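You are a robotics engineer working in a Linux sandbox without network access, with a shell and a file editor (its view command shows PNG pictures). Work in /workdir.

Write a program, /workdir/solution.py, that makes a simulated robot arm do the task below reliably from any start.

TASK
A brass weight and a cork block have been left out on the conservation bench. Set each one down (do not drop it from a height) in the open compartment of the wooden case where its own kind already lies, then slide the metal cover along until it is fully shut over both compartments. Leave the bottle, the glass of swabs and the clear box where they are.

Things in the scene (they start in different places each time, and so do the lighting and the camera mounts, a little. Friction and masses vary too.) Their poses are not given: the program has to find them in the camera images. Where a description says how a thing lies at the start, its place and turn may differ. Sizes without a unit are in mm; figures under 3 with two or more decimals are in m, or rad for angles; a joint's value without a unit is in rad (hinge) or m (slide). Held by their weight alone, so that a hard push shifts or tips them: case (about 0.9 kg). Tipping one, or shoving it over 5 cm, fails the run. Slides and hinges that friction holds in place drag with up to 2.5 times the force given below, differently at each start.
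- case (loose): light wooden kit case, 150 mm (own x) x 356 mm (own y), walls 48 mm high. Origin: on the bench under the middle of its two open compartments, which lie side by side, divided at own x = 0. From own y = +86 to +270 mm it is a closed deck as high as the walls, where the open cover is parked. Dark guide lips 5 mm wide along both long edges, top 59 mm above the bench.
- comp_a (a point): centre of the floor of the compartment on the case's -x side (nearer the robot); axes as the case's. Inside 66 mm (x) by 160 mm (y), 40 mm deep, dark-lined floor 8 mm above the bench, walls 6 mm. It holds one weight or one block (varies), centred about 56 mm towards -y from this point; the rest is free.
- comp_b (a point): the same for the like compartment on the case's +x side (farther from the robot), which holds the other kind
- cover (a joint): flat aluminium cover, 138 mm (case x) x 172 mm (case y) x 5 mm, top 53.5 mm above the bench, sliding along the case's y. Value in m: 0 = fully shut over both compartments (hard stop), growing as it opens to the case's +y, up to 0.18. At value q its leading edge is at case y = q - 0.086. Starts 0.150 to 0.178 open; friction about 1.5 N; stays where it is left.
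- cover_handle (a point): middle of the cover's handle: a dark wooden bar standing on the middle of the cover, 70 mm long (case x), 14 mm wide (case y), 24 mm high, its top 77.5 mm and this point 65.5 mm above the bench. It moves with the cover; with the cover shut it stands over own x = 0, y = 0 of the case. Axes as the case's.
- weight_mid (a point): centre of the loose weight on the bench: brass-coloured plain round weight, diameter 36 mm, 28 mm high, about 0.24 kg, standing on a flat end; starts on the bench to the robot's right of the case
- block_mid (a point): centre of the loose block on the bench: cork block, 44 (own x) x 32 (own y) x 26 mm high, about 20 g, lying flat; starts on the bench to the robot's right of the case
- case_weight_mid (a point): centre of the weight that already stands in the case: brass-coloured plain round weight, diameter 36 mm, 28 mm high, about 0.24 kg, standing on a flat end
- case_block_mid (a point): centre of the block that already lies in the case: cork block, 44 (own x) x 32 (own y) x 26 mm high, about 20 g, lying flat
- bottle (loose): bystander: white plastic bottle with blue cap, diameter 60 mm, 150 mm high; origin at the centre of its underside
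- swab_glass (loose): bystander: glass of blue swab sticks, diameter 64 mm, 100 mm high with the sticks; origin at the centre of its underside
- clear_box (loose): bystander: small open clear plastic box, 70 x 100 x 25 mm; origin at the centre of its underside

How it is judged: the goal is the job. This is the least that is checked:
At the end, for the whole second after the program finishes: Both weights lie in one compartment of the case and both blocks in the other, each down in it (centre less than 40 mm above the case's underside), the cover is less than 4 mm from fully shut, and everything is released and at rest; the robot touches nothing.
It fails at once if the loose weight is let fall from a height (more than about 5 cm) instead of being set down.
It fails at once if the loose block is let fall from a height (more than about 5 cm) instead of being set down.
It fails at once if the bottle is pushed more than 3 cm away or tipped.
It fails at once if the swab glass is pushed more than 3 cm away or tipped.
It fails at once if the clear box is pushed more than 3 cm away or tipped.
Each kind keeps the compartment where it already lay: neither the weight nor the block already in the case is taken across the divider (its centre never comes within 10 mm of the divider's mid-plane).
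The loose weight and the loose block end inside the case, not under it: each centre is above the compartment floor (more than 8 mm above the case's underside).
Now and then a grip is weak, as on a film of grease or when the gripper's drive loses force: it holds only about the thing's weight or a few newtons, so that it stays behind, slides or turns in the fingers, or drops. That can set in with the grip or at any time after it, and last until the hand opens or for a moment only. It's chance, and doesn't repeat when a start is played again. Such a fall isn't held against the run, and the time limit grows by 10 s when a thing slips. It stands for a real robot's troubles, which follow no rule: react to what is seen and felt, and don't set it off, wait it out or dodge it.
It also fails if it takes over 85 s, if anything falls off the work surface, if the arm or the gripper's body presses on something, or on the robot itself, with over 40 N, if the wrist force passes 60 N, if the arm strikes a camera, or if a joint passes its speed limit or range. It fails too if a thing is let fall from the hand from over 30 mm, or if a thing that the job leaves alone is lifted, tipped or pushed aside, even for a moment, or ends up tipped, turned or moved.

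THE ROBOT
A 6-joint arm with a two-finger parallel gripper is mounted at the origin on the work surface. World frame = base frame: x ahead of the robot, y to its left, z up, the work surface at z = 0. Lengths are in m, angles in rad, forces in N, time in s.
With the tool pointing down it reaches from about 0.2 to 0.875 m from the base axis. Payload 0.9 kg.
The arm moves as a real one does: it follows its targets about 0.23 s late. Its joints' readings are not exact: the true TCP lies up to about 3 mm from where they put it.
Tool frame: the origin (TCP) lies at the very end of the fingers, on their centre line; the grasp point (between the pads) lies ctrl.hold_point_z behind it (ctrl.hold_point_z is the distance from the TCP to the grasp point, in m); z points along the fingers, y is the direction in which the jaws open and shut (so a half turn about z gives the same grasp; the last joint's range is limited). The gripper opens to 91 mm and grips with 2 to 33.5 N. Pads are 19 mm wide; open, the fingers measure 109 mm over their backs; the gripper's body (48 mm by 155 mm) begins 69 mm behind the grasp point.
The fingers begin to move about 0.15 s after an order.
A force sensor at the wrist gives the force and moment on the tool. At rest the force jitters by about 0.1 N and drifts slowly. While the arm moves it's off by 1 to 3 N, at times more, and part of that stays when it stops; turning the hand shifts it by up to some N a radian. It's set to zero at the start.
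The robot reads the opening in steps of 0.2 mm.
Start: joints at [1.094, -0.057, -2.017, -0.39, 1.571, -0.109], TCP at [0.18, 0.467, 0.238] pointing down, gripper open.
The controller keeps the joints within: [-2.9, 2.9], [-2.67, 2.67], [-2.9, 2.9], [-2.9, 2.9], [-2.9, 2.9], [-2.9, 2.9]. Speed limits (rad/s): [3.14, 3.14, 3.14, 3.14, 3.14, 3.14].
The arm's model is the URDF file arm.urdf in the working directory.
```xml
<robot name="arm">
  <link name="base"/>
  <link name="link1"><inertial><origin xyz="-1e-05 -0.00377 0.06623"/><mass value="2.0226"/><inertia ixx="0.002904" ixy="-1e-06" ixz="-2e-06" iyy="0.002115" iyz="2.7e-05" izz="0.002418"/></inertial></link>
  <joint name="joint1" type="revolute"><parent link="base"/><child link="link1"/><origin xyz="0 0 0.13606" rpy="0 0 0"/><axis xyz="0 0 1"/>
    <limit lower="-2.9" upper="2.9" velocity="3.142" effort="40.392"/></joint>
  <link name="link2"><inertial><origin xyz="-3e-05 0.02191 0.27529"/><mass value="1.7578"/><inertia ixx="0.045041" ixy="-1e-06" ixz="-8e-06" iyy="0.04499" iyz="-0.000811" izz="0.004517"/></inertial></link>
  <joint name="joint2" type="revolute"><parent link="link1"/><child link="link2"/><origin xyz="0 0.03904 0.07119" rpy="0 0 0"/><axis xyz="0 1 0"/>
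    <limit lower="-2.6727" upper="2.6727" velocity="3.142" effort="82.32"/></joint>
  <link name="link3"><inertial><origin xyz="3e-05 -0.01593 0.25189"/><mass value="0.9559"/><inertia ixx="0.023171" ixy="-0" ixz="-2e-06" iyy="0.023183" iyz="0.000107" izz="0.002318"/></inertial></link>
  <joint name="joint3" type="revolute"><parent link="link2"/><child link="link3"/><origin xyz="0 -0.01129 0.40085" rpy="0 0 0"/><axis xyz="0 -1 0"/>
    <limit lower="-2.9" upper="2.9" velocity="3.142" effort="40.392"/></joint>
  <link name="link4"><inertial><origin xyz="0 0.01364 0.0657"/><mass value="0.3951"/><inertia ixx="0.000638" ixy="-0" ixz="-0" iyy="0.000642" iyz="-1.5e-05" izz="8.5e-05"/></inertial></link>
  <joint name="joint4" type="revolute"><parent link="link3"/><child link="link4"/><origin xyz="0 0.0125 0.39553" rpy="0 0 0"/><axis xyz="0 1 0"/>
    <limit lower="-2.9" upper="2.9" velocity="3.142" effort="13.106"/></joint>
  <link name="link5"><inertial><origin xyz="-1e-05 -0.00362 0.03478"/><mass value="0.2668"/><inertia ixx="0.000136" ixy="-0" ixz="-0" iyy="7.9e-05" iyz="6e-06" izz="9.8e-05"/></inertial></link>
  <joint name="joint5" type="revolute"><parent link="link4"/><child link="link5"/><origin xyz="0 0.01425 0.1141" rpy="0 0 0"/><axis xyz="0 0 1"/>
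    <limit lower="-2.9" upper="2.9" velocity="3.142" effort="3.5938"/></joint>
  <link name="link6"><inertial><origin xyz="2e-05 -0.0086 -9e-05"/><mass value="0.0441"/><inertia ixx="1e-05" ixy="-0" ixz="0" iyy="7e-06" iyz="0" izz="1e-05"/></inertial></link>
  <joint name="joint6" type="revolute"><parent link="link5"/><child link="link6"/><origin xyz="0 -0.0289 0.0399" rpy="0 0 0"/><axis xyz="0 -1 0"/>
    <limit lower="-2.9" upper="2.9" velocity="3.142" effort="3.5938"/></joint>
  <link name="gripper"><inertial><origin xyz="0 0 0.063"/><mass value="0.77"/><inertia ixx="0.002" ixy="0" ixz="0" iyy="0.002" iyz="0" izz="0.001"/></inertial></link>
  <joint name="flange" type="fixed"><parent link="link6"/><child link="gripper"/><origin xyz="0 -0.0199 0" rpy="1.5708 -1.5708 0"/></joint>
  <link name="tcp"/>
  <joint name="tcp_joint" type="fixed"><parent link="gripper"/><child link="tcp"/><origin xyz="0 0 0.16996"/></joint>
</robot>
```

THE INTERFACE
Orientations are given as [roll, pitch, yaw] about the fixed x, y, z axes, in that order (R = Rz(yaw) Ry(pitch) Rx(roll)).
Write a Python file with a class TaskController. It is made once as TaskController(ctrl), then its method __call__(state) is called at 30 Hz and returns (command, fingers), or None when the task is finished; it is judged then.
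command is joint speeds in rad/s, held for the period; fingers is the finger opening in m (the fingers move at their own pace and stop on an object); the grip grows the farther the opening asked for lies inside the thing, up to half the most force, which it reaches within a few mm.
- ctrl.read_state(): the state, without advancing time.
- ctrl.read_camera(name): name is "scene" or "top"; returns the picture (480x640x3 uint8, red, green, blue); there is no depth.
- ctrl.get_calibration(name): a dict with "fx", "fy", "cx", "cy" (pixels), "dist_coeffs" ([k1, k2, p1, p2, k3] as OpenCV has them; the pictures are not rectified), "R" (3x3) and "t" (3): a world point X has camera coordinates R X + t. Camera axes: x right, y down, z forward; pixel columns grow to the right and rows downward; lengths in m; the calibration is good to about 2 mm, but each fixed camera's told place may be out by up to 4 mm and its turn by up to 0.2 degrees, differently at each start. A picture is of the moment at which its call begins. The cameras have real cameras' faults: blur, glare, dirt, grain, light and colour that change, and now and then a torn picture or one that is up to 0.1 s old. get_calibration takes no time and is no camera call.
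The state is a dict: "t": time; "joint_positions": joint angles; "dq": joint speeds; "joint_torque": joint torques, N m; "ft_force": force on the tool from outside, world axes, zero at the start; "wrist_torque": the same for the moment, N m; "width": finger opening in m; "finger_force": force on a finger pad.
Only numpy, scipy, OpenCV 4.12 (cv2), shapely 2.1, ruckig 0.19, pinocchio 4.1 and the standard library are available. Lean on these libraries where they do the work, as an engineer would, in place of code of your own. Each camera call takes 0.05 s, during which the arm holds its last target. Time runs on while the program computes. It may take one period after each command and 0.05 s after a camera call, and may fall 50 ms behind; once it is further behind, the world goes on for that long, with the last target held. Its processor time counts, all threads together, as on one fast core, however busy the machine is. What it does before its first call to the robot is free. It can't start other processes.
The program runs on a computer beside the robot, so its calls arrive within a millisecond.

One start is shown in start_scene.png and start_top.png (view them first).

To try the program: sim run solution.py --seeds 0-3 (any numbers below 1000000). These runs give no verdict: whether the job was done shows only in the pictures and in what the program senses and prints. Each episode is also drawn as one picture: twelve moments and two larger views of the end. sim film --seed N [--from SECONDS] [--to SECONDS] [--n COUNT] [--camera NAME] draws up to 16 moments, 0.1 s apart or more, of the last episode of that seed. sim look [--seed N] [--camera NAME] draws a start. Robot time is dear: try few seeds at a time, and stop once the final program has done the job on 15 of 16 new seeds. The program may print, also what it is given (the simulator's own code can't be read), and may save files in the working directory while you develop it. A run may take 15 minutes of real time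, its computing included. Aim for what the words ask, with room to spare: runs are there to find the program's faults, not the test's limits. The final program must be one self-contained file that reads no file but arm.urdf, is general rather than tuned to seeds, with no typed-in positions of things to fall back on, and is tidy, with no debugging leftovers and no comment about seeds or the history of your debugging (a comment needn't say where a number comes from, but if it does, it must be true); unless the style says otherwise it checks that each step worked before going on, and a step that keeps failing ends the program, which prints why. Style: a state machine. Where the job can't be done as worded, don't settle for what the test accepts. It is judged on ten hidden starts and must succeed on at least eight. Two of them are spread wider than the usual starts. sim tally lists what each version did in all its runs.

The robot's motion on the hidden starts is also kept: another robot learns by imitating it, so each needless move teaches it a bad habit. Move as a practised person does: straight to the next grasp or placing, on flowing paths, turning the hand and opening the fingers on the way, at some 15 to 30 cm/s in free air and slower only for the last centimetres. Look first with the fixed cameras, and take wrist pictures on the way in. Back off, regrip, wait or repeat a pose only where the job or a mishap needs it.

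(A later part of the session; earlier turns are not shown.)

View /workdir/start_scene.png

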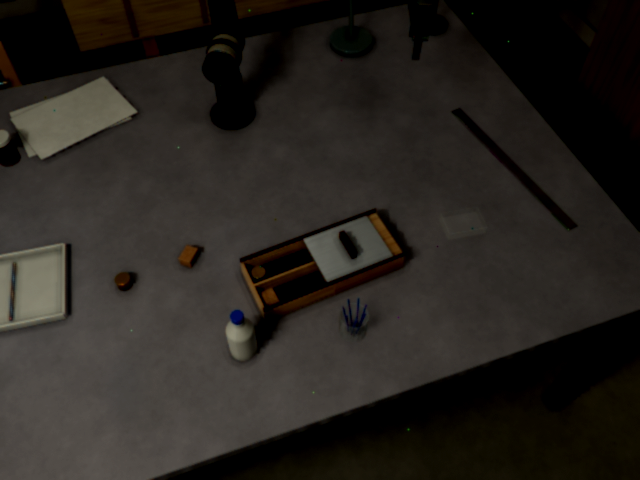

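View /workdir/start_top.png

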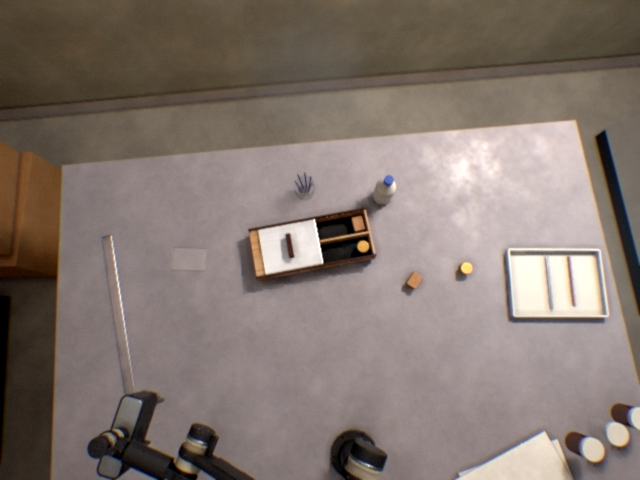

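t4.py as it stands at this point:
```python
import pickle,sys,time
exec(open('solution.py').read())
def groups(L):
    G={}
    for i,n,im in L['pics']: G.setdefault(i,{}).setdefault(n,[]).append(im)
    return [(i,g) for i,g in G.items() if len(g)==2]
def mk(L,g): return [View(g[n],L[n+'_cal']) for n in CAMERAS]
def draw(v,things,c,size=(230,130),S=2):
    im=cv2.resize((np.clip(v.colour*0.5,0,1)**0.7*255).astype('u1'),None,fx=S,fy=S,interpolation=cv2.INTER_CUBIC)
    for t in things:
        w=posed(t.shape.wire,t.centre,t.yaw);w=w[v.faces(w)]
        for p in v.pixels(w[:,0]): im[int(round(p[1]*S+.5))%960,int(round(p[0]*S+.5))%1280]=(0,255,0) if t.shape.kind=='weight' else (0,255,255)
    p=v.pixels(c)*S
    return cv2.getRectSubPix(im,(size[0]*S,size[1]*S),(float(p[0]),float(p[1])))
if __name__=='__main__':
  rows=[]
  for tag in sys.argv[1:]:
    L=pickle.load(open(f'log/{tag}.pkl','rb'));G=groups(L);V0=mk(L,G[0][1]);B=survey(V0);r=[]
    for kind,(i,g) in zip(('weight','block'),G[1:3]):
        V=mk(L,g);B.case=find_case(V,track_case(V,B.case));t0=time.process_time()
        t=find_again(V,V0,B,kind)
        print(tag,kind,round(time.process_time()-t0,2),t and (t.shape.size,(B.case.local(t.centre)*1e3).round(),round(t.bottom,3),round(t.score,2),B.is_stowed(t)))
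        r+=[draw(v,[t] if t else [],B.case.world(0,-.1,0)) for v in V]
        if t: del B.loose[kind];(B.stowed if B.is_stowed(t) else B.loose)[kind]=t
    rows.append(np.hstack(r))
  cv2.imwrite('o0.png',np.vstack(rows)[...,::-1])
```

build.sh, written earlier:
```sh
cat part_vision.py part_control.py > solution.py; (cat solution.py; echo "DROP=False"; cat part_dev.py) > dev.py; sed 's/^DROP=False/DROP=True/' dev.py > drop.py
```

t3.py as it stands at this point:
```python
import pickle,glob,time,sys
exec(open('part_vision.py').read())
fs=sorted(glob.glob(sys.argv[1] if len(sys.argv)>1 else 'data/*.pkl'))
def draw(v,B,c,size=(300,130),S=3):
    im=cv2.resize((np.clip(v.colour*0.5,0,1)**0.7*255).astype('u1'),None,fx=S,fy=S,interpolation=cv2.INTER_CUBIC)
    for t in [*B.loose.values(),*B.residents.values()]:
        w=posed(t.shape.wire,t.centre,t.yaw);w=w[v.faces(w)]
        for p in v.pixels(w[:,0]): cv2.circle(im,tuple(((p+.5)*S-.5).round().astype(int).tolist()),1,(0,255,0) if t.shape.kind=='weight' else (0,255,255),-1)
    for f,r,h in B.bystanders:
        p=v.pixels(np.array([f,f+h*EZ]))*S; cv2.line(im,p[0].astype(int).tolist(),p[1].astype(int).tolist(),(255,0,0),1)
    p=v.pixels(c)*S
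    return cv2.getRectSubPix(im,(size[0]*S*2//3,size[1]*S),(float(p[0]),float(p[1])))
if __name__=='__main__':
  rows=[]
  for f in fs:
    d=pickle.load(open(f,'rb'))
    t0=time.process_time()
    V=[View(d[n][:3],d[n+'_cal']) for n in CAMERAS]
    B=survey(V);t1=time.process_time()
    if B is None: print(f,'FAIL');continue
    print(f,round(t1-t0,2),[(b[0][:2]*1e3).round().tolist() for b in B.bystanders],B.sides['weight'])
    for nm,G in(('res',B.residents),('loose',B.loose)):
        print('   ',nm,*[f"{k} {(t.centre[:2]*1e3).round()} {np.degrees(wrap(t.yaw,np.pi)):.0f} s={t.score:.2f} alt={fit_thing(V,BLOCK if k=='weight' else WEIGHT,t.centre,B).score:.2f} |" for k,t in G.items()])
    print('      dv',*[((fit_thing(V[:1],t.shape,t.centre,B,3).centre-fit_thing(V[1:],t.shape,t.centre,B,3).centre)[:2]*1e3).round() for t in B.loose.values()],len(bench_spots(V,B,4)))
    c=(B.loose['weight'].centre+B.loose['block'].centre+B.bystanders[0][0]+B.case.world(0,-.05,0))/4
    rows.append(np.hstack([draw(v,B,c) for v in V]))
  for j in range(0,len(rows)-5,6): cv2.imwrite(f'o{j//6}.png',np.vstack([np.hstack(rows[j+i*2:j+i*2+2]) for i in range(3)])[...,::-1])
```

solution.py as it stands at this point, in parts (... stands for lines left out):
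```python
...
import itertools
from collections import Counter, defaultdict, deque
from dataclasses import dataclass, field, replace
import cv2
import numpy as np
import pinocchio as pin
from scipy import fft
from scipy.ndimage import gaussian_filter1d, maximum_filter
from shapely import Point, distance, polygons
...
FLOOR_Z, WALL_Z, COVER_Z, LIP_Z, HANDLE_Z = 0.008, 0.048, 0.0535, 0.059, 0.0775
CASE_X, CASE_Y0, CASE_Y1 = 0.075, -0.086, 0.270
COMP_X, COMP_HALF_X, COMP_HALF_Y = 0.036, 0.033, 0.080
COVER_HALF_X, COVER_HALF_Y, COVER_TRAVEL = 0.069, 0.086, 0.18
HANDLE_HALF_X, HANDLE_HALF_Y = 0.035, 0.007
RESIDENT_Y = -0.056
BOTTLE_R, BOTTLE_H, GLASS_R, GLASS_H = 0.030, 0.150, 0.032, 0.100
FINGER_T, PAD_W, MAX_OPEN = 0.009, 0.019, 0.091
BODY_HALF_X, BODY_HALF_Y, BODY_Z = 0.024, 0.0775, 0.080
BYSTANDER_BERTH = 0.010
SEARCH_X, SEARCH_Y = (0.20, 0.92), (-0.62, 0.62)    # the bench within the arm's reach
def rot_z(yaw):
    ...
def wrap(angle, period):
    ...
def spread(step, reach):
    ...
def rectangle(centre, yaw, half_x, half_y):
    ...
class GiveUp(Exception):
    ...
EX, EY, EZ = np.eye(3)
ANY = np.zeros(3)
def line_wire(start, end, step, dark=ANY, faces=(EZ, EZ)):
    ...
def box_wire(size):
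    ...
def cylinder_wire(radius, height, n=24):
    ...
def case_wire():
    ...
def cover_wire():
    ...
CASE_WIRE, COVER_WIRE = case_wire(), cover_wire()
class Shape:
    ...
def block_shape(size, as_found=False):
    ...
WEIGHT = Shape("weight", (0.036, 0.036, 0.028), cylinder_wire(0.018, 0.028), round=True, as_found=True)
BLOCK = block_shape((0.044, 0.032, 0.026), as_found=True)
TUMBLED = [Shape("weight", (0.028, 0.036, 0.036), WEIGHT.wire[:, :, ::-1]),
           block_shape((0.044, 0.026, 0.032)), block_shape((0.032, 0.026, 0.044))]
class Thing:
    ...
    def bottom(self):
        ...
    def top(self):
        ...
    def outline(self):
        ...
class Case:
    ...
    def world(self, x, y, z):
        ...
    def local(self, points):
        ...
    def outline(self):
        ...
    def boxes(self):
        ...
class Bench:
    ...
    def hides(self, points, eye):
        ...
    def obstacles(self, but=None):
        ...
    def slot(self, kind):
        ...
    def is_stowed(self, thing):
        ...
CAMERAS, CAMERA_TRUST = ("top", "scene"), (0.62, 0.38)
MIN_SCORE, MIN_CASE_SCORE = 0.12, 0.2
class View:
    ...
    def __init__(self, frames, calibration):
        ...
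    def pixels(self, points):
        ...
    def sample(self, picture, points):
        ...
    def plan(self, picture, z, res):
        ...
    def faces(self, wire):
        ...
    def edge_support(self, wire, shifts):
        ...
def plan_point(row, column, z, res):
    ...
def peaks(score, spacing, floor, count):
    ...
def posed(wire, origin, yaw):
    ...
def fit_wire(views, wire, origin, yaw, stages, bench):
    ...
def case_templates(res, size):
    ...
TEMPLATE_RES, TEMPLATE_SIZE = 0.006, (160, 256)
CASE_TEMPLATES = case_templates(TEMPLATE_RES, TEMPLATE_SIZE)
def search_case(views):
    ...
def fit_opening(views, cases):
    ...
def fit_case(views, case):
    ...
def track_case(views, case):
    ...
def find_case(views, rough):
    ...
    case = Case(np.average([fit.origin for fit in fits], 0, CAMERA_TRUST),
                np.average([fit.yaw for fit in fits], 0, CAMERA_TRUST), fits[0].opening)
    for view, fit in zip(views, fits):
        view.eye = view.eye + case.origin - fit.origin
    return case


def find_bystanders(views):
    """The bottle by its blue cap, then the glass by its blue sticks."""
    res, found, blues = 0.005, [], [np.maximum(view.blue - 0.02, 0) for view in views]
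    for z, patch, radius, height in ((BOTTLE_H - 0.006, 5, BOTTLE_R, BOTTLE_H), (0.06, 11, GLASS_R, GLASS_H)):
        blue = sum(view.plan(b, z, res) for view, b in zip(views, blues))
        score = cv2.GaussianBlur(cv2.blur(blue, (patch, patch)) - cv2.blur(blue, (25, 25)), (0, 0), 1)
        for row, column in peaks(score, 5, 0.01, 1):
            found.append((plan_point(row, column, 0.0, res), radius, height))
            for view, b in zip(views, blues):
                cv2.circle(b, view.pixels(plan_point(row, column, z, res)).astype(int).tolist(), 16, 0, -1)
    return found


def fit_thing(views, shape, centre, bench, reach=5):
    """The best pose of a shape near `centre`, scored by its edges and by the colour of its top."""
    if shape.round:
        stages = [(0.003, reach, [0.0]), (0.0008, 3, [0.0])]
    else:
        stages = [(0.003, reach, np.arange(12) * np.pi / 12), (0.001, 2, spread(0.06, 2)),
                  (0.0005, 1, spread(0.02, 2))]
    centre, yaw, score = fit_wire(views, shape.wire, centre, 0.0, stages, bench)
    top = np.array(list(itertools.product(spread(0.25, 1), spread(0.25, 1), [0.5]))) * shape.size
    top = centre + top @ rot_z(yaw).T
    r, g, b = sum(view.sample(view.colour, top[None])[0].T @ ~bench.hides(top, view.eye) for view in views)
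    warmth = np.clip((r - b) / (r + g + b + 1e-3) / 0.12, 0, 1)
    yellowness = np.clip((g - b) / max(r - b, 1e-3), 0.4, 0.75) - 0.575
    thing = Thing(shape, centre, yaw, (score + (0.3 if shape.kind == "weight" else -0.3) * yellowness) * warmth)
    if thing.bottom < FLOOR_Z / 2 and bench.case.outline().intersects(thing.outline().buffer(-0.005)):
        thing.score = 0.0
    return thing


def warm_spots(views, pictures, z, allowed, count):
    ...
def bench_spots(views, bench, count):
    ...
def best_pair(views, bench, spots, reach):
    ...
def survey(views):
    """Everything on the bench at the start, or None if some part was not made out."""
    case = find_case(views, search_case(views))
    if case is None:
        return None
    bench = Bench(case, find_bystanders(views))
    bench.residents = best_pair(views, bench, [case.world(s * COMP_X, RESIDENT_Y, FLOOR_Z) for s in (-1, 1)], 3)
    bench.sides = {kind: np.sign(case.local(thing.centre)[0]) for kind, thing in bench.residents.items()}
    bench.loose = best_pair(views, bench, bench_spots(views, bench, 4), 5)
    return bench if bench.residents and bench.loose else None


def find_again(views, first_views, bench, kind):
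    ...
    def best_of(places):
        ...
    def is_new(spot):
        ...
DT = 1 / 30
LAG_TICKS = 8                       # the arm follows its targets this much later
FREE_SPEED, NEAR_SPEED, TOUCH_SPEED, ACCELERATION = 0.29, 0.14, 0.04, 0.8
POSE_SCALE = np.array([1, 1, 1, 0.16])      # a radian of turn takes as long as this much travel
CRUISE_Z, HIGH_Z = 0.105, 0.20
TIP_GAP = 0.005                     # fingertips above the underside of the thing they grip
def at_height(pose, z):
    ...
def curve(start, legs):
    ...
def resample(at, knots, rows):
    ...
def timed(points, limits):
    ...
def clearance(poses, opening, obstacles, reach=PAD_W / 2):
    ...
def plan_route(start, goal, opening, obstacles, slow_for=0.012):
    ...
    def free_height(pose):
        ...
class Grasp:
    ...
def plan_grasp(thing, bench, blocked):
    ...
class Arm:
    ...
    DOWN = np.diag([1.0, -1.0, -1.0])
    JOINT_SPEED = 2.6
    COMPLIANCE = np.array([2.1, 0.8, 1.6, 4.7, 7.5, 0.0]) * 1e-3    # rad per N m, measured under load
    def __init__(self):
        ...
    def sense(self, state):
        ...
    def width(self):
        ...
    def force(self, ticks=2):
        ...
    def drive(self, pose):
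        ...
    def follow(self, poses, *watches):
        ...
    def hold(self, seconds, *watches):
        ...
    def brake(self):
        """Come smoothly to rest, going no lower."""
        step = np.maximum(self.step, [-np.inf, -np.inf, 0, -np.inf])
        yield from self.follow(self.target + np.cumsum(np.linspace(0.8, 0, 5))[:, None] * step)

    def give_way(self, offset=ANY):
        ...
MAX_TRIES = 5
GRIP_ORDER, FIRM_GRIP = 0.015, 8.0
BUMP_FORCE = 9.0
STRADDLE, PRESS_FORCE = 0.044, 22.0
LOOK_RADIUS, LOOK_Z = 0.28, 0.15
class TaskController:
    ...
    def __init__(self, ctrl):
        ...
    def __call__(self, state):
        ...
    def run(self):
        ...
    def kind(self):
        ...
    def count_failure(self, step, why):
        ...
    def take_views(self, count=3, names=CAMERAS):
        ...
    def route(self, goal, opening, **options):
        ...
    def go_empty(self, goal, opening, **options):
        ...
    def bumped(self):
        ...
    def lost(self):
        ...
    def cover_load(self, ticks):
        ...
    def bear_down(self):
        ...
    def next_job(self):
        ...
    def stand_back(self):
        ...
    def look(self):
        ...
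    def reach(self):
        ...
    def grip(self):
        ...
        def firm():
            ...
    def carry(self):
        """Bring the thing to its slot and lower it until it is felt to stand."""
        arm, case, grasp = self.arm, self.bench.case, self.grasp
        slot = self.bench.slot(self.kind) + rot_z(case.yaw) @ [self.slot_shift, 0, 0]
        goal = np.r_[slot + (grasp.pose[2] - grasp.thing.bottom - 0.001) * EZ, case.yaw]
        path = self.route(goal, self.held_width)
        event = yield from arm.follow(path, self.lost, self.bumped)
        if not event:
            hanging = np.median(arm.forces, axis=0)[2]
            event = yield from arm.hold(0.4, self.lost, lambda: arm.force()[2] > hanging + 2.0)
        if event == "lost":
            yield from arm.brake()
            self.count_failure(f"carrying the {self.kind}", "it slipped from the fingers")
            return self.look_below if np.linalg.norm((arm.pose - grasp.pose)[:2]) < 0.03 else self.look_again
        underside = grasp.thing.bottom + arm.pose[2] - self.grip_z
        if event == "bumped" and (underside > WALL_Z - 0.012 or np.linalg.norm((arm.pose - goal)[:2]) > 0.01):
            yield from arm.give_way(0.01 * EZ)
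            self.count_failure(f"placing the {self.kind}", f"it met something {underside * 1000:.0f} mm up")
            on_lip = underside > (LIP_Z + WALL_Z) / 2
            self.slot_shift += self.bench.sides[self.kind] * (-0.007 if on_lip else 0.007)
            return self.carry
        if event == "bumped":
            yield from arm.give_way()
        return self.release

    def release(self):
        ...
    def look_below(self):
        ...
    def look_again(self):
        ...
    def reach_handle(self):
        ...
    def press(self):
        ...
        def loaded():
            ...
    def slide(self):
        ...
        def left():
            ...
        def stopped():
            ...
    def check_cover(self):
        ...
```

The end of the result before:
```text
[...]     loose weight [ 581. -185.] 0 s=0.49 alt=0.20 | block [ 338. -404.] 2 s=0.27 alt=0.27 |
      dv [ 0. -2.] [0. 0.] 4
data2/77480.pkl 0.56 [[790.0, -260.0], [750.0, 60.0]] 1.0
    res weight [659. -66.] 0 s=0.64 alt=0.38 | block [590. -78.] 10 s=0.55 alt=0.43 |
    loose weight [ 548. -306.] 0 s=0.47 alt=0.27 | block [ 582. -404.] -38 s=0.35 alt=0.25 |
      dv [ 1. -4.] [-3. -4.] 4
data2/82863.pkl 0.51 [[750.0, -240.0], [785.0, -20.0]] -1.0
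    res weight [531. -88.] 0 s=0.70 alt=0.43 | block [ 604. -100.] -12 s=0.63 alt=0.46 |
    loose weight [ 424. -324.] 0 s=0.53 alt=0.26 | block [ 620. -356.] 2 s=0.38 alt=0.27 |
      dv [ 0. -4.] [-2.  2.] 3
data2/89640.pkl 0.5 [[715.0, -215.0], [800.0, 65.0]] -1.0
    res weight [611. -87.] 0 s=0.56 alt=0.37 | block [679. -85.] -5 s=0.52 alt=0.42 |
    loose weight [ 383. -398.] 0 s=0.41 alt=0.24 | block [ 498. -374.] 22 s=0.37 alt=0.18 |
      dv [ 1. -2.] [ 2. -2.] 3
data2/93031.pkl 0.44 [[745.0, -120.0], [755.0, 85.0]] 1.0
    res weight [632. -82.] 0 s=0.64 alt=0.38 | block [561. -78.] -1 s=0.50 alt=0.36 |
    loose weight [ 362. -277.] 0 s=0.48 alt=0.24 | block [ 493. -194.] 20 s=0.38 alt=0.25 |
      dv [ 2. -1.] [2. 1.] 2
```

```bash
cd /workdir; cat > t6.py <<'E'
exec(open('t3.py').read().split("if __name__")[0])
tiles=[]
for f in fs:
    d=pickle.load(open(f,'rb'));V=[View(d[n][:3],d[n+'_cal']) for n in CAMERAS];B=survey(V)
    r=[draw(v,B,t.centre,size=(54,36),S=3) for t in B.loose.values() for v in V]+[draw(V[1],B,B.case.world(0,-.05,.03),size=(105,70),S=3)]
    r[-1]=cv2.resize(r[-1],(108,108));im=np.hstack(r).copy();cv2.putText(im,f[6:11],(2,12),0,.4,(255,0,0));tiles.append(im)
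cv2.imwrite('o0.png',np.vstack([np.hstack(tiles[i*3:i*3+3]) for i in range(10)])[...,::-1])
ims=[]
for t in('03926','07212','51098'):
    d=pickle.load(open(f'data2/{t}.pkl','rb'));ims.append(np.hstack([np.mean(d[n],0) for n in CAMERAS]))
cv2.imwrite('o1.png',np.vstack(ims)[...,::-1])
E
OMP_NUM_THREADS=1 python3 t6.py 'data2/*.pkl'
```

View /workdir/o0.png

View /workdir/o1.png

```text
[ WARN:0@22.545] global loadsave.cpp:1063 imwrite_ Unsupported depth image for selected encoder is fallbacked to CV_8U.
```

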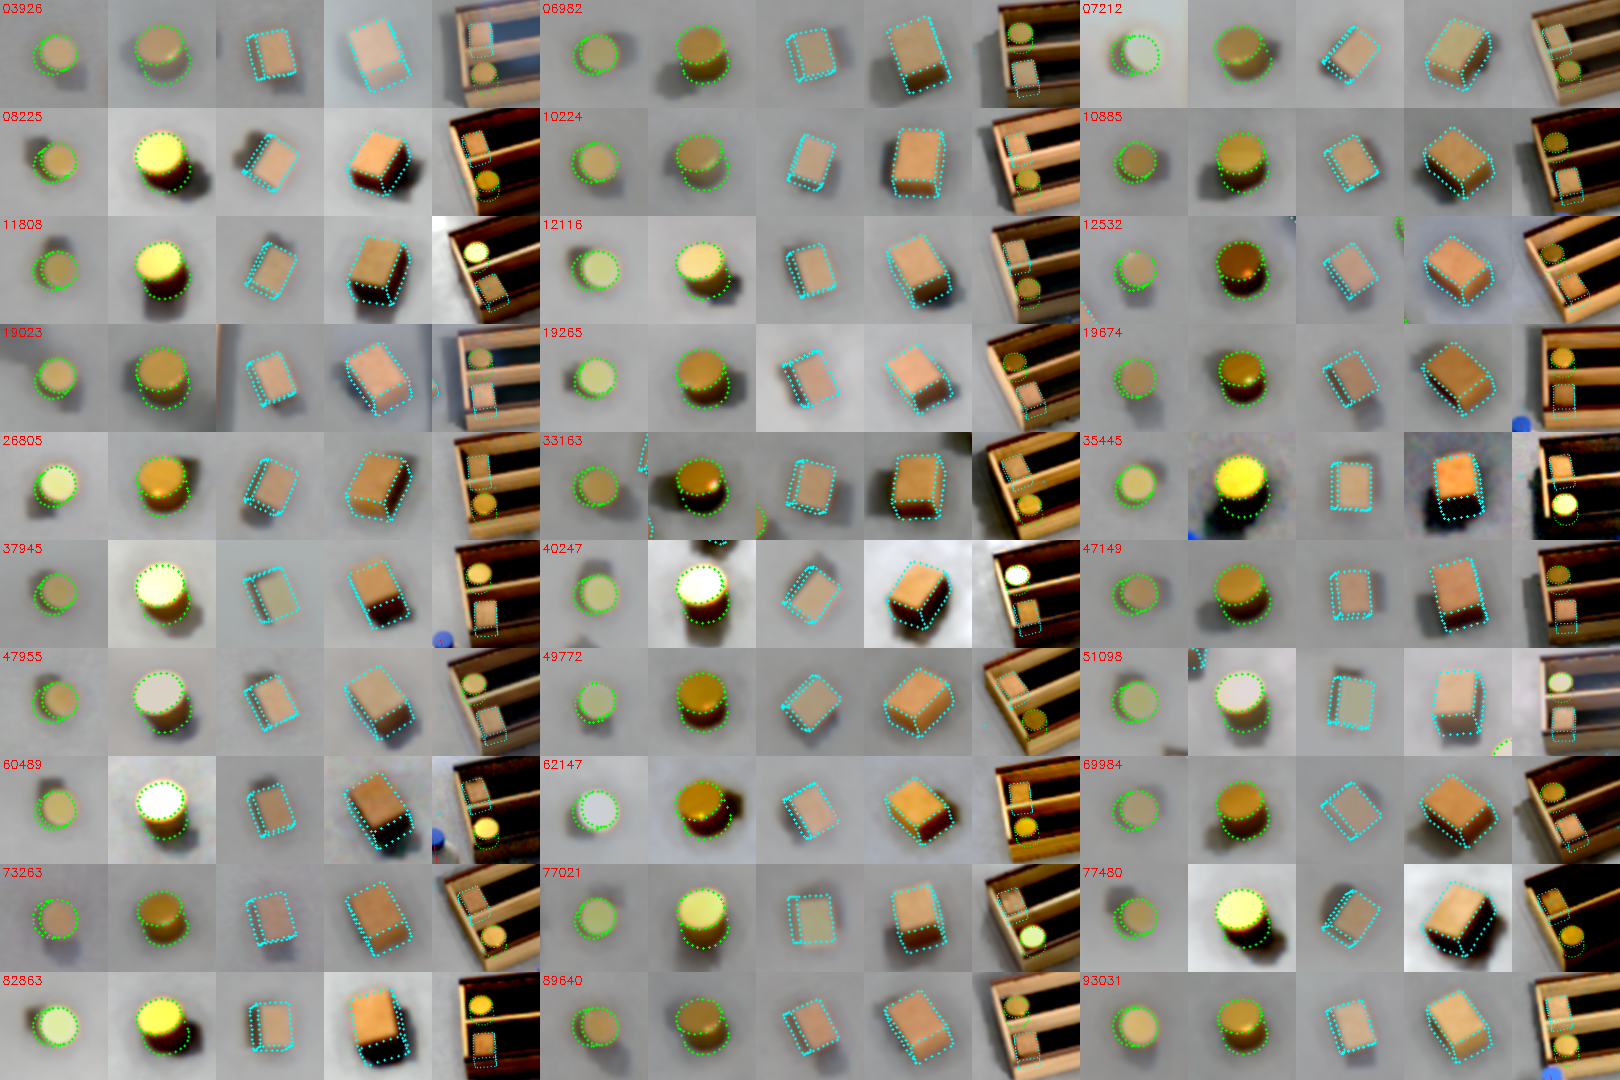

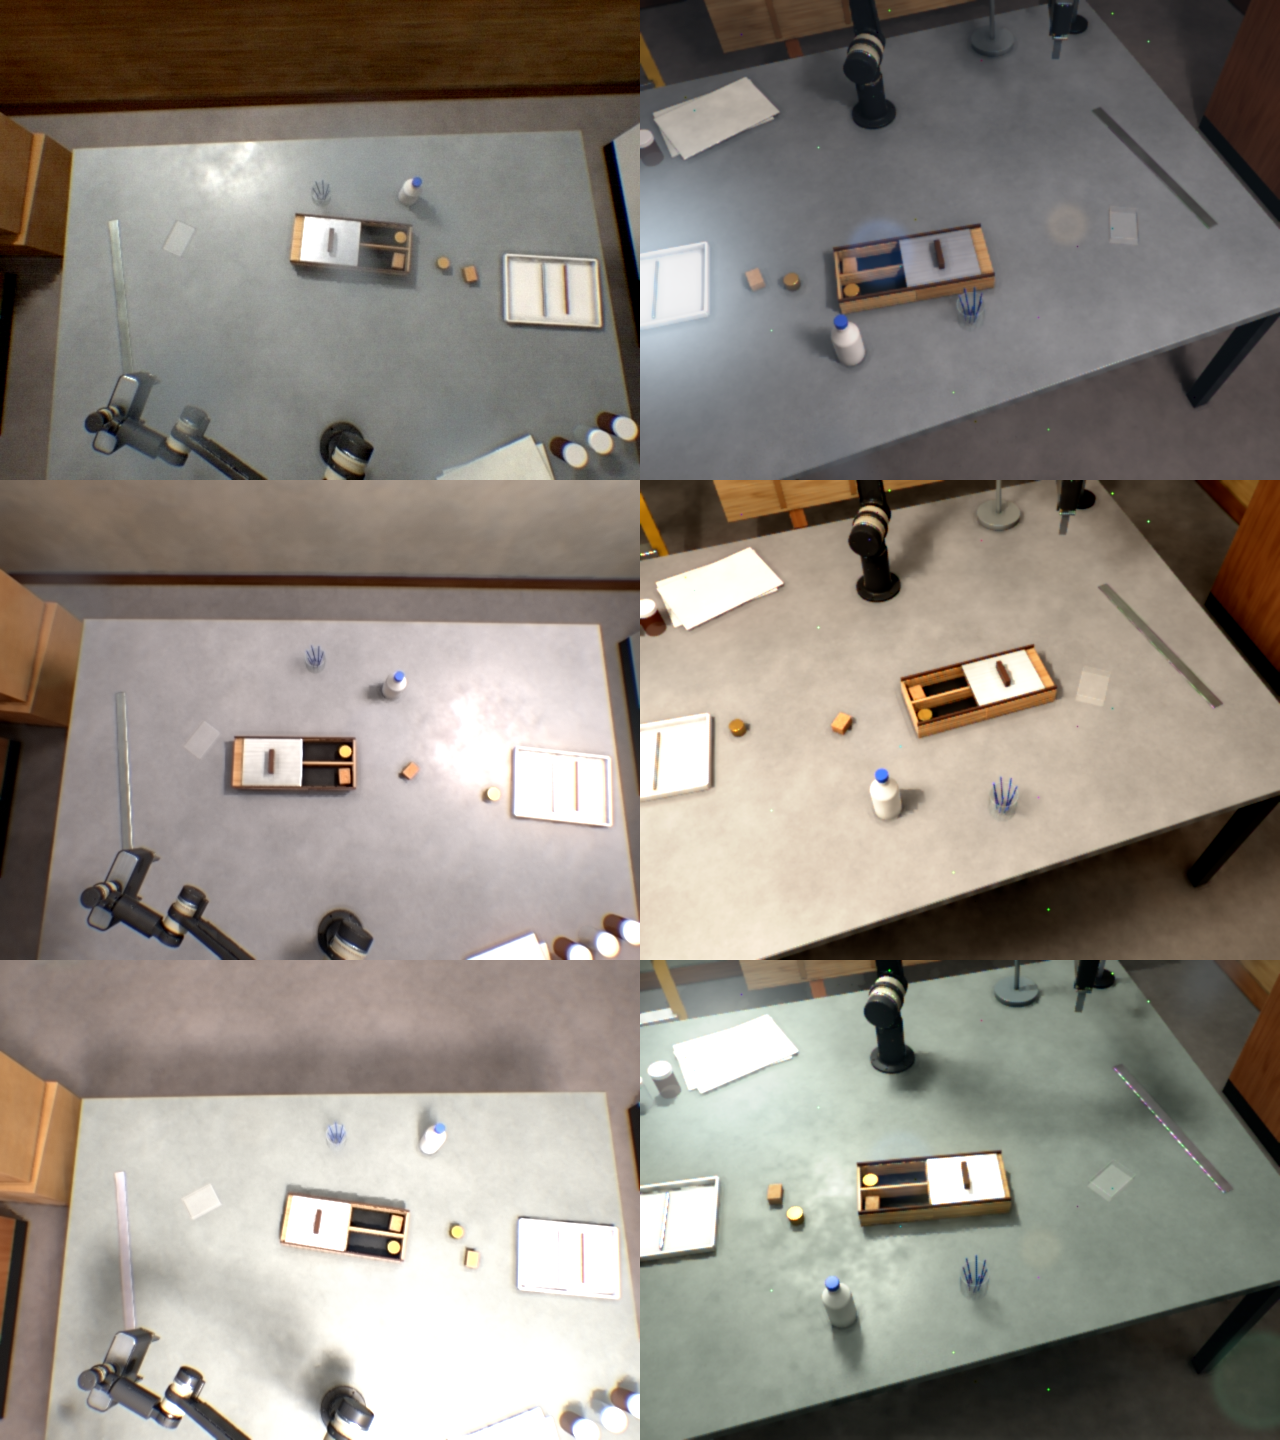

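```bash
cd /workdir; python3 - <<'E'
s=open('part_vision.py').read()
a=s.index('def find_bystanders');b=s.index('def fit_thing')
s=s[:a]+'''def find_bystanders(views, case):
    """The bottle by its blue cap, then the glass by its blue sticks."""
    res, found, blues = 0.005, [], [np.maximum(view.blue - 0.02, 0) for view in views]
    for z, patch, radius, height in ((BOTTLE_H - 0.006, 5, BOTTLE_R, BOTTLE_H), (0.06, 11, GLASS_R, GLASS_H)):
        plans = [view.plan(blue, z, res) for view, blue in zip(views, blues)]
        spots = [cv2.blur(plan, (patch, patch)) - cv2.blur(plan, (25, 25)) for plan in plans]
        score = cv2.GaussianBlur(sum(spots) + 2 * np.minimum(*spots).clip(0), (0, 0), 1)
        feet = (plan_point(row, column, 0.0, res) for row, column in peaks(score, 9, 0.01, 5))
        foot = next((f for f in feet if case.outline().distance(Point(f[:2])) > radius / 2), None)
        if foot is not None:
            found.append((foot, radius, height))
            for view, blue in zip(views, blues):
                cv2.circle(blue, view.pixels(foot + z * EZ).astype(int).tolist(), 16, 0, -1)
    return found


'''+s[b:]
s=s.replace('find_bystanders(views))','find_bystanders(views, case))')
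s=s.replace('''    warmth = np.clip((r - b) / (r + g + b + 1e-3) / 0.12, 0, 1)
    yellowness = np.clip((g - b) / max(r - b, 1e-3), 0.4, 0.75) - 0.575
''','''    yellowness = np.clip((g - b - 0.575 * (r - b)) / max(r - b, 0.1 * (r + g + b) + 1e-3), -0.175, 0.175)
    top_and_foot = np.array([top, top - shape.size[2] * EZ])
    warmth = np.clip(max(view.sample(view.warm, top_and_foot).mean(1).max() for view in views) / 0.1, 0, 1)
''').replace('scored by its edges and by the colour of its top."""','scored by its edges and its colour: brass is yellower than cork."""')
open('part_vision.py','w').write(s)
s=open('part_control.py').read()
s=s.replace('''        """Come smoothly to rest, going no lower."""
        step = np.maximum(self.step, [-np.inf, -np.inf, 0, -np.inf])
        yield from self.follow(self.target + np.cumsum(np.linspace(0.8, 0, 5))[:, None] * step)''','''        """Come smoothly to rest, no lower than the hand is now."""
        poses = self.target + np.cumsum(np.linspace(0.8, 0, 5))[:, None] * self.step
        if self.step[2] < 0:
            poses[:, 2] = np.linspace(self.target[2], max(self.target[2], self.pose[2]), 6)[1:]
        yield from self.follow(poses)''')
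s=s.replace('''(-0.007 if on_lip else 0.007)
''','''(-0.007 if on_lip else 0.007)
            yield from arm.hold(0.4)
''')
open('part_control.py','w').write(s)
E
sh build.sh; export OMP_NUM_THREADS=1; python3 t3.py 'data*/*.pkl' | grep -v dv | awk '/pkl/{printf "\n%s ",$0} !/pkl/{for(i=1;i<=NF;i++) if($i~/^(s|alt)=/) printf "%s ",$i}'; echo; python3 t4.py 29551 39856 07067 45657 31607 13882
cat > t7.py <<'E'
import time
exec(open('solution.py').read())
rng=np.random.default_rng(0);res=[];none=0;vmax=0;tm=0;qm=np.zeros(6)
q0=np.array([1.094,-0.057,-2.017,-0.39,1.571,-0.109])
for it in range(300):
    c=Case(np.array([rng.uniform(.44,.70),rng.uniform(-.16,.1),0]),rng.uniform(-.35,.35),rng.uniform(.15,.178))
    while 1:
        w=Thing(WEIGHT,np.array([rng.uniform(.3,.72),rng.uniform(-.46,-.12),.014]));b=Thing(BLOCK,np.array([rng.uniform(.3,.72),rng.uniform(-.46,-.12),.013]),rng.uniform(-1,1))
        bo=np.array([rng.uniform(.6,.8),rng.uniform(-.32,-.05),0]);gl=np.array([rng.uniform(.7,.85),rng.uniform(-.08,.15),0])
        G=[c.outline(),w.outline(),b.outline(),Point(bo[:2]).buffer(.03),Point(gl[:2]).buffer(.032)]
        if min(x.distance(y) for x,y in itertools.combinations(G,2))>.018: break
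    s=rng.choice([-1,1])
    B=Bench(c,[(bo,.03,.15),(gl,.032,.1)],{'weight':s,'block':-s},{'weight':Thing(WEIGHT,c.world(s*.036,-.056,.022)),'block':Thing(BLOCK,c.world(-s*.036,-.056,.021),c.yaw)},{'weight':w,'block':b})
    A=Arm();A.sense({'joint_positions':q0,'ft_force':[0,0,0]});worst=1;T=0
    def go(goal,op,but):
        global worst,vmax,tm,qm,T
        t0=time.process_time();p=plan_route(A.target,goal,op,B.obstacles(but));tm=max(tm,time.process_time()-t0);T+=len(p)*DT
        true=[(G[3],.15),(G[4],.1)]
        fp=[]
        for hx,hy,rise in((.012,op/2+.009,0),(.024,.0775,.08)):
            F=rectangle(p,p[:,3],hx,hy)
            for o,top in true: worst=min(worst,np.hypot(distance(F,o),np.maximum(p[:,2]+rise-top,0)).min())
        if it<60:
            for x in p: v,_=A.drive(x);vmax=max(vmax,abs(v).max());qm=np.maximum(qm,abs(A.joint_target))
        A.target=p[-1]
    ok=True
    while B.loose:
        gs=[g for g in (plan_grasp(t,B,[]) for t in B.loose.values()) if g]
        if not gs: none+=1;ok=False;print('nograsp',[round(t.outline().distance(G[3]),3) for t in B.loose.values()]);break
        g=min(gs,key=lambda g:g.cost+2*np.linalg.norm(g.pose[:2]-A.target[:2]));k=g.thing.shape.kind
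        go(g.pose,g.opening,g.thing);go(np.r_[B.slot(k)+.004*EZ,c.yaw],.044,g.thing);del B.loose[k]
    if ok: go(np.r_[c.world(0,c.opening,.0525),c.yaw],.05,None);res.append((worst,T))
res=np.array(res);print(none,np.sort(res[:,0])[:15].round(4),res[:,1].mean(),res[:,1].max(),vmax,tm,qm)
E
python3 t7.py
```

```text

data/000.pkl 2.01 [[755.0, -210.0], [765.0, 45.0]] 1.0 s=0.61 alt=0.43 s=0.62 alt=0.40 s=0.48 alt=0.25 s=0.33 alt=0.18 
data/001.pkl 0.53 [[730.0, -275.0], [790.0, 50.0]] -1.0 s=0.57 alt=0.39 s=0.54 alt=0.39 s=0.45 alt=0.25 s=0.33 alt=0.19 
data/002.pkl 0.47 [[770.0, -180.0], [795.0, 20.0]] 1.0 s=0.61 alt=0.41 s=0.55 alt=0.43 s=0.43 alt=0.22 s=0.36 alt=0.26 
data/003.pkl 0.48 [[770.0, -235.0], [795.0, 105.0]] -1.0 s=0.59 alt=0.42 s=0.56 alt=0.36 s=0.42 alt=0.24 s=0.37 alt=0.21 
data/004.pkl 0.55 [[860.0, -165.0], [810.0, 110.0]] 1.0 s=0.64 alt=0.43 s=0.59 alt=0.46 s=0.48 alt=0.24 s=0.33 alt=0.22 
data/005.pkl 0.52 [[785.0, -260.0], [820.0, 100.0]] 1.0 s=0.73 alt=0.41 s=0.56 alt=0.43 s=0.55 alt=0.29 s=0.43 alt=0.25 
data/006.pkl 0.45 [[645.0, -75.0], [780.0, 85.0]] -1.0 s=0.73 alt=0.43 s=0.57 alt=0.45 s=0.54 alt=0.25 s=0.34 alt=0.23 
data/007.pkl 0.53 [[790.0, -215.0], [790.0, 30.0]] -1.0 s=0.58 alt=0.40 s=0.57 alt=0.46 s=0.47 alt=0.28 s=0.36 alt=0.25 
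data/008.pkl 0.65 [[730.0, -200.0], [820.0, 65.0]] -1.0 s=0.64 alt=0.35 s=0.55 alt=0.42 s=0.44 alt=0.19 s=0.25 alt=0.21 
data/009.pkl 0.49 [[735.0, -110.0], [780.0, 0.0]] -1.0 s=0.64 alt=0.36 s=0.60 alt=0.46 s=0.45 alt=0.23 s=0.39 alt=0.26 
data/010.pkl 0.5 [[735.0, -145.0], [760.0, 50.0]] 1.0 s=0.72 alt=0.44 s=0.62 alt=0.48 s=0.45 alt=0.21 s=0.33 alt=0.23 
data/011.pkl 0.58 [[785.0, -220.0], [910.0, 130.0]] -1.0 s=0.52 alt=0.35 s=0.49 alt=0.34 s=0.43 alt=0.27 s=0.36 alt=0.19 
data2/03926.pkl 0.57 [[740.0, -240.0], [745.0, 40.0]] 1.0 s=0.44 alt=0.30 s=0.49 alt=0.28 s=0.31 alt=0.19 s=0.31 alt=0.18 
data2/06982.pkl 0.61 [[760.0, -225.0], [825.0, 25.0]] -1.0 s=0.58 alt=0.36 s=0.51 alt=0.43 s=0.38 alt=0.20 s=0.27 alt=0.21 
data2/07212.pkl 0.67 [[710.0, -155.0], [795.0, 85.0]] 1.0 s=0.65 alt=0.37 s=0.57 alt=0.41 s=0.33 alt=0.16 s=0.28 alt=0.23 
data2/08225.pkl 0.47 [[725.0, -240.0], [770.0, -30.0]] 1.0 s=0.64 alt=0.41 s=0.64 alt=0.44 s=0.46 alt=0.26 s=0.39 alt=0.22 
data2/10224.pkl 0.41 [[815.0, -170.0], [770.0, 15.0]] 1.0 s=0.57 alt=0.36 s=0.54 alt=0.31 s=0.40 alt=0.19 s=0.37 alt=0.23 
data2/10885.pkl 2.25 [[755.0, -115.0], [785.0, 20.0]] -1.0 s=0.61 alt=0.40 s=0.63 alt=0.47 s=0.46 alt=0.26 s=0.36 alt=0.23 
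data2/11808.pkl 0.53 [[730.0, -250.0], [780.0, 0.0]] -1.0 s=0.75 alt=0.38 s=0.61 alt=0.43 s=0.50 alt=0.24 s=0.37 alt=0.27 
data2/12116.pkl 0.43 [[755.0, -250.0], [750.0, 75.0]] 1.0 s=0.60 alt=0.41 s=0.60 alt=0.44 s=0.47 alt=0.21 s=0.35 alt=0.20 
data2/12532.pkl 0.55 [[715.0, -260.0], [785.0, -5.0]] -1.0 s=0.55 alt=0.37 s=0.57 alt=0.40 s=0.39 alt=0.29 s=0.40 alt=0.19 
data2/19023.pkl 0.59 [[755.0, -155.0], [775.0, 85.0]] -1.0 s=0.53 alt=0.35 s=0.56 alt=0.37 s=0.45 alt=0.24 s=0.38 alt=0.19 
data2/19265.pkl 0.57 [[800.0, -195.0], [805.0, 30.0]] -1.0 s=0.57 alt=0.41 s=0.62 alt=0.40 s=0.47 alt=0.24 s=0.39 alt=0.20 
data2/19674.pkl 0.36 [[720.0, -125.0], [790.0, 20.0]] -1.0 s=0.57 alt=0.43 s=0.52 alt=0.42 s=0.43 alt=0.28 s=0.40 alt=0.23 
data2/26805.pkl 1.31 [[745.0, -145.0], [750.0, 40.0]] 1.0 s=0.66 alt=0.43 s=0.60 alt=0.41 s=0.50 alt=0.26 s=0.37 alt=0.22 
data2/33163.pkl 0.39 [[740.0, -220.0], [770.0, -65.0]] 1.0 s=0.61 alt=0.43 s=0.59 alt=0.37 s=0.46 alt=0.26 s=0.36 alt=0.22 
data2/35445.pkl 0.38 [[795.0, -250.0], [765.0, 35.0]] 1.0 s=0.69 alt=0.53 s=0.62 alt=0.49 s=0.50 alt=0.24 s=0.41 alt=0.27 
data2/37945.pkl 0.37 [[775.0, -170.0], [795.0, 80.0]] -1.0 s=0.65 alt=0.39 s=0.58 alt=0.45 s=0.49 alt=0.22 s=0.33 alt=0.28 
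data2/40247.pkl 0.48 [[790.0, -215.0], [775.0, 60.0]] -1.0 s=0.74 alt=0.41 s=0.58 alt=0.48 s=0.56 alt=0.29 s=0.36 alt=0.26 
data2/47149.pkl 0.36 [[750.0, -195.0], [765.0, 45.0]] -1.0 s=0.57 alt=0.37 s=0.60 alt=0.43 s=0.39 alt=0.25 s=0.38 alt=0.20 
data2/47955.pkl 0.32 [[730.0, -225.0], [785.0, 45.0]] -1.0 s=0.63 alt=0.38 s=0.58 alt=0.42 s=0.38 alt=0.23 s=0.34 alt=0.24 
data2/49772.pkl 0.55 [[770.0, -150.0], [810.0, 70.0]] 1.0 s=0.59 alt=0.35 s=0.54 alt=0.32 s=0.51 alt=0.22 s=0.34 alt=0.20 
data2/51098.pkl 0.56 [[775.0, -270.0], [790.0, 15.0]] -1.0 s=0.66 alt=0.32 s=0.55 alt=0.45 s=0.44 alt=0.20 s=0.31 alt=0.23 
data2/60489.pkl 0.38 [[720.0, -130.0], [810.0, 5.0]] 1.0 s=0.69 alt=0.38 s=0.58 alt=0.44 s=0.54 alt=0.27 s=0.40 alt=0.26 
data2/62147.pkl 0.44 [[720.0, -300.0], [805.0, -20.0]] 1.0 s=0.72 alt=0.37 s=0.60 alt=0.42 s=0.46 alt=0.31 s=0.37 alt=0.26 
data2/69984.pkl 0.33 [[725.0, -230.0], [785.0, 25.0]] -1.0 s=0.52 alt=0.33 s=0.49 alt=0.32 s=0.40 alt=0.23 s=0.32 alt=0.19 
data2/73263.pkl 0.33 [[725.0, -245.0], [810.0, 30.0]] 1.0 s=0.58 alt=0.31 s=0.43 alt=0.25 s=0.37 alt=0.26 s=0.34 alt=0.16 
data2/77021.pkl 0.55 [[845.0, -115.0], [770.0, 10.0]] 1.0 s=0.69 alt=0.36 s=0.52 alt=0.41 s=0.49 alt=0.20 s=0.27 alt=0.27 
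data2/77480.pkl 0.56 [[790.0, -260.0], [750.0, 55.0]] 1.0 s=0.64 alt=0.38 s=0.55 alt=0.43 s=0.47 alt=0.27 s=0.35 alt=0.25 
data2/82863.pkl 0.43 [[750.0, -240.0], [790.0, -20.0]] -1.0 s=0.70 alt=0.43 s=0.63 alt=0.46 s=0.53 alt=0.26 s=0.38 alt=0.27 
data2/89640.pkl 0.56 [[715.0, -215.0], [800.0, 65.0]] -1.0 s=0.56 alt=0.37 s=0.52 alt=0.42 s=0.41 alt=0.24 s=0.37 alt=0.18 
data2/93031.pkl 0.53 [[745.0, -120.0], [755.0, 85.0]] 1.0 s=0.64 alt=0.38 s=0.50 alt=0.36 s=0.48 alt=0.24 s=0.38 alt=0.25 
29551 weight 0.16 ((0.036, 0.036, 0.028), array([-29., -17.,  22.]), np.float64(0.008), np.float64(0.66), np.True_)
29551 block 0.14 ((0.044, 0.032, 0.026), array([  63., -177.,   13.]), np.float64(0.0), np.float64(0.32), np.False_)
39856 weight 0.17 ((0.036, 0.036, 0.028), array([-31.,  43.,  22.]), np.float64(0.008), np.float64(0.65), np.True_)
39856 block 0.19 ((0.044, 0.032, 0.026), array([ -65., -145.,   13.]), np.float64(0.0), np.float64(0.38), np.False_)
07067 weight 0.22 ((0.036, 0.036, 0.028), array([-29., -11.,  22.]), np.float64(0.008), np.float64(0.62), np.True_)
07067 block 0.7 ((0.044, 0.032, 0.026), array([37., 14., 21.]), np.float64(0.008), np.float64(0.63), np.True_)
45657 weight 0.32 ((0.036, 0.036, 0.028), array([-35.,  18.,  22.]), np.float64(0.008), np.float64(0.47), np.True_)
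45657 block 0.89 ((0.044, 0.032, 0.026), array([21., 56., 21.]), np.float64(0.008), np.float64(0.41), np.True_)
31607 weight 0.19 ((0.036, 0.036, 0.028), array([ 41., -19.,  22.]), np.float64(0.008), np.float64(0.47), np.True_)
31607 block 0.13 ((0.044, 0.032, 0.026), array([  26., -159.,   13.]), np.float64(0.0), np.float64(0.35), np.False_)
13882 weight 0.1 ((0.028, 0.036, 0.036), array([ -40., -123.,   18.]), np.float64(0.0), np.float64(0.26), np.False_)
13882 block 0.8 ((0.044, 0.032, 0.026), array([44., 15., 21.]), np.float64(0.008), np.float64(0.48), np.True_)
0 [0.     0.0133 0.0135 0.02   0.0208 0.0212 0.0214 0.0224 0.0234 0.0235
 0.0239 0.0241 0.0244 0.0244 0.0247] 14.455666666666666 19.3 1.7548917859469881 0.04079203499999906 [1.09404935 0.96520792 2.68808365 1.28068442 1.57079948 2.60403037]
```

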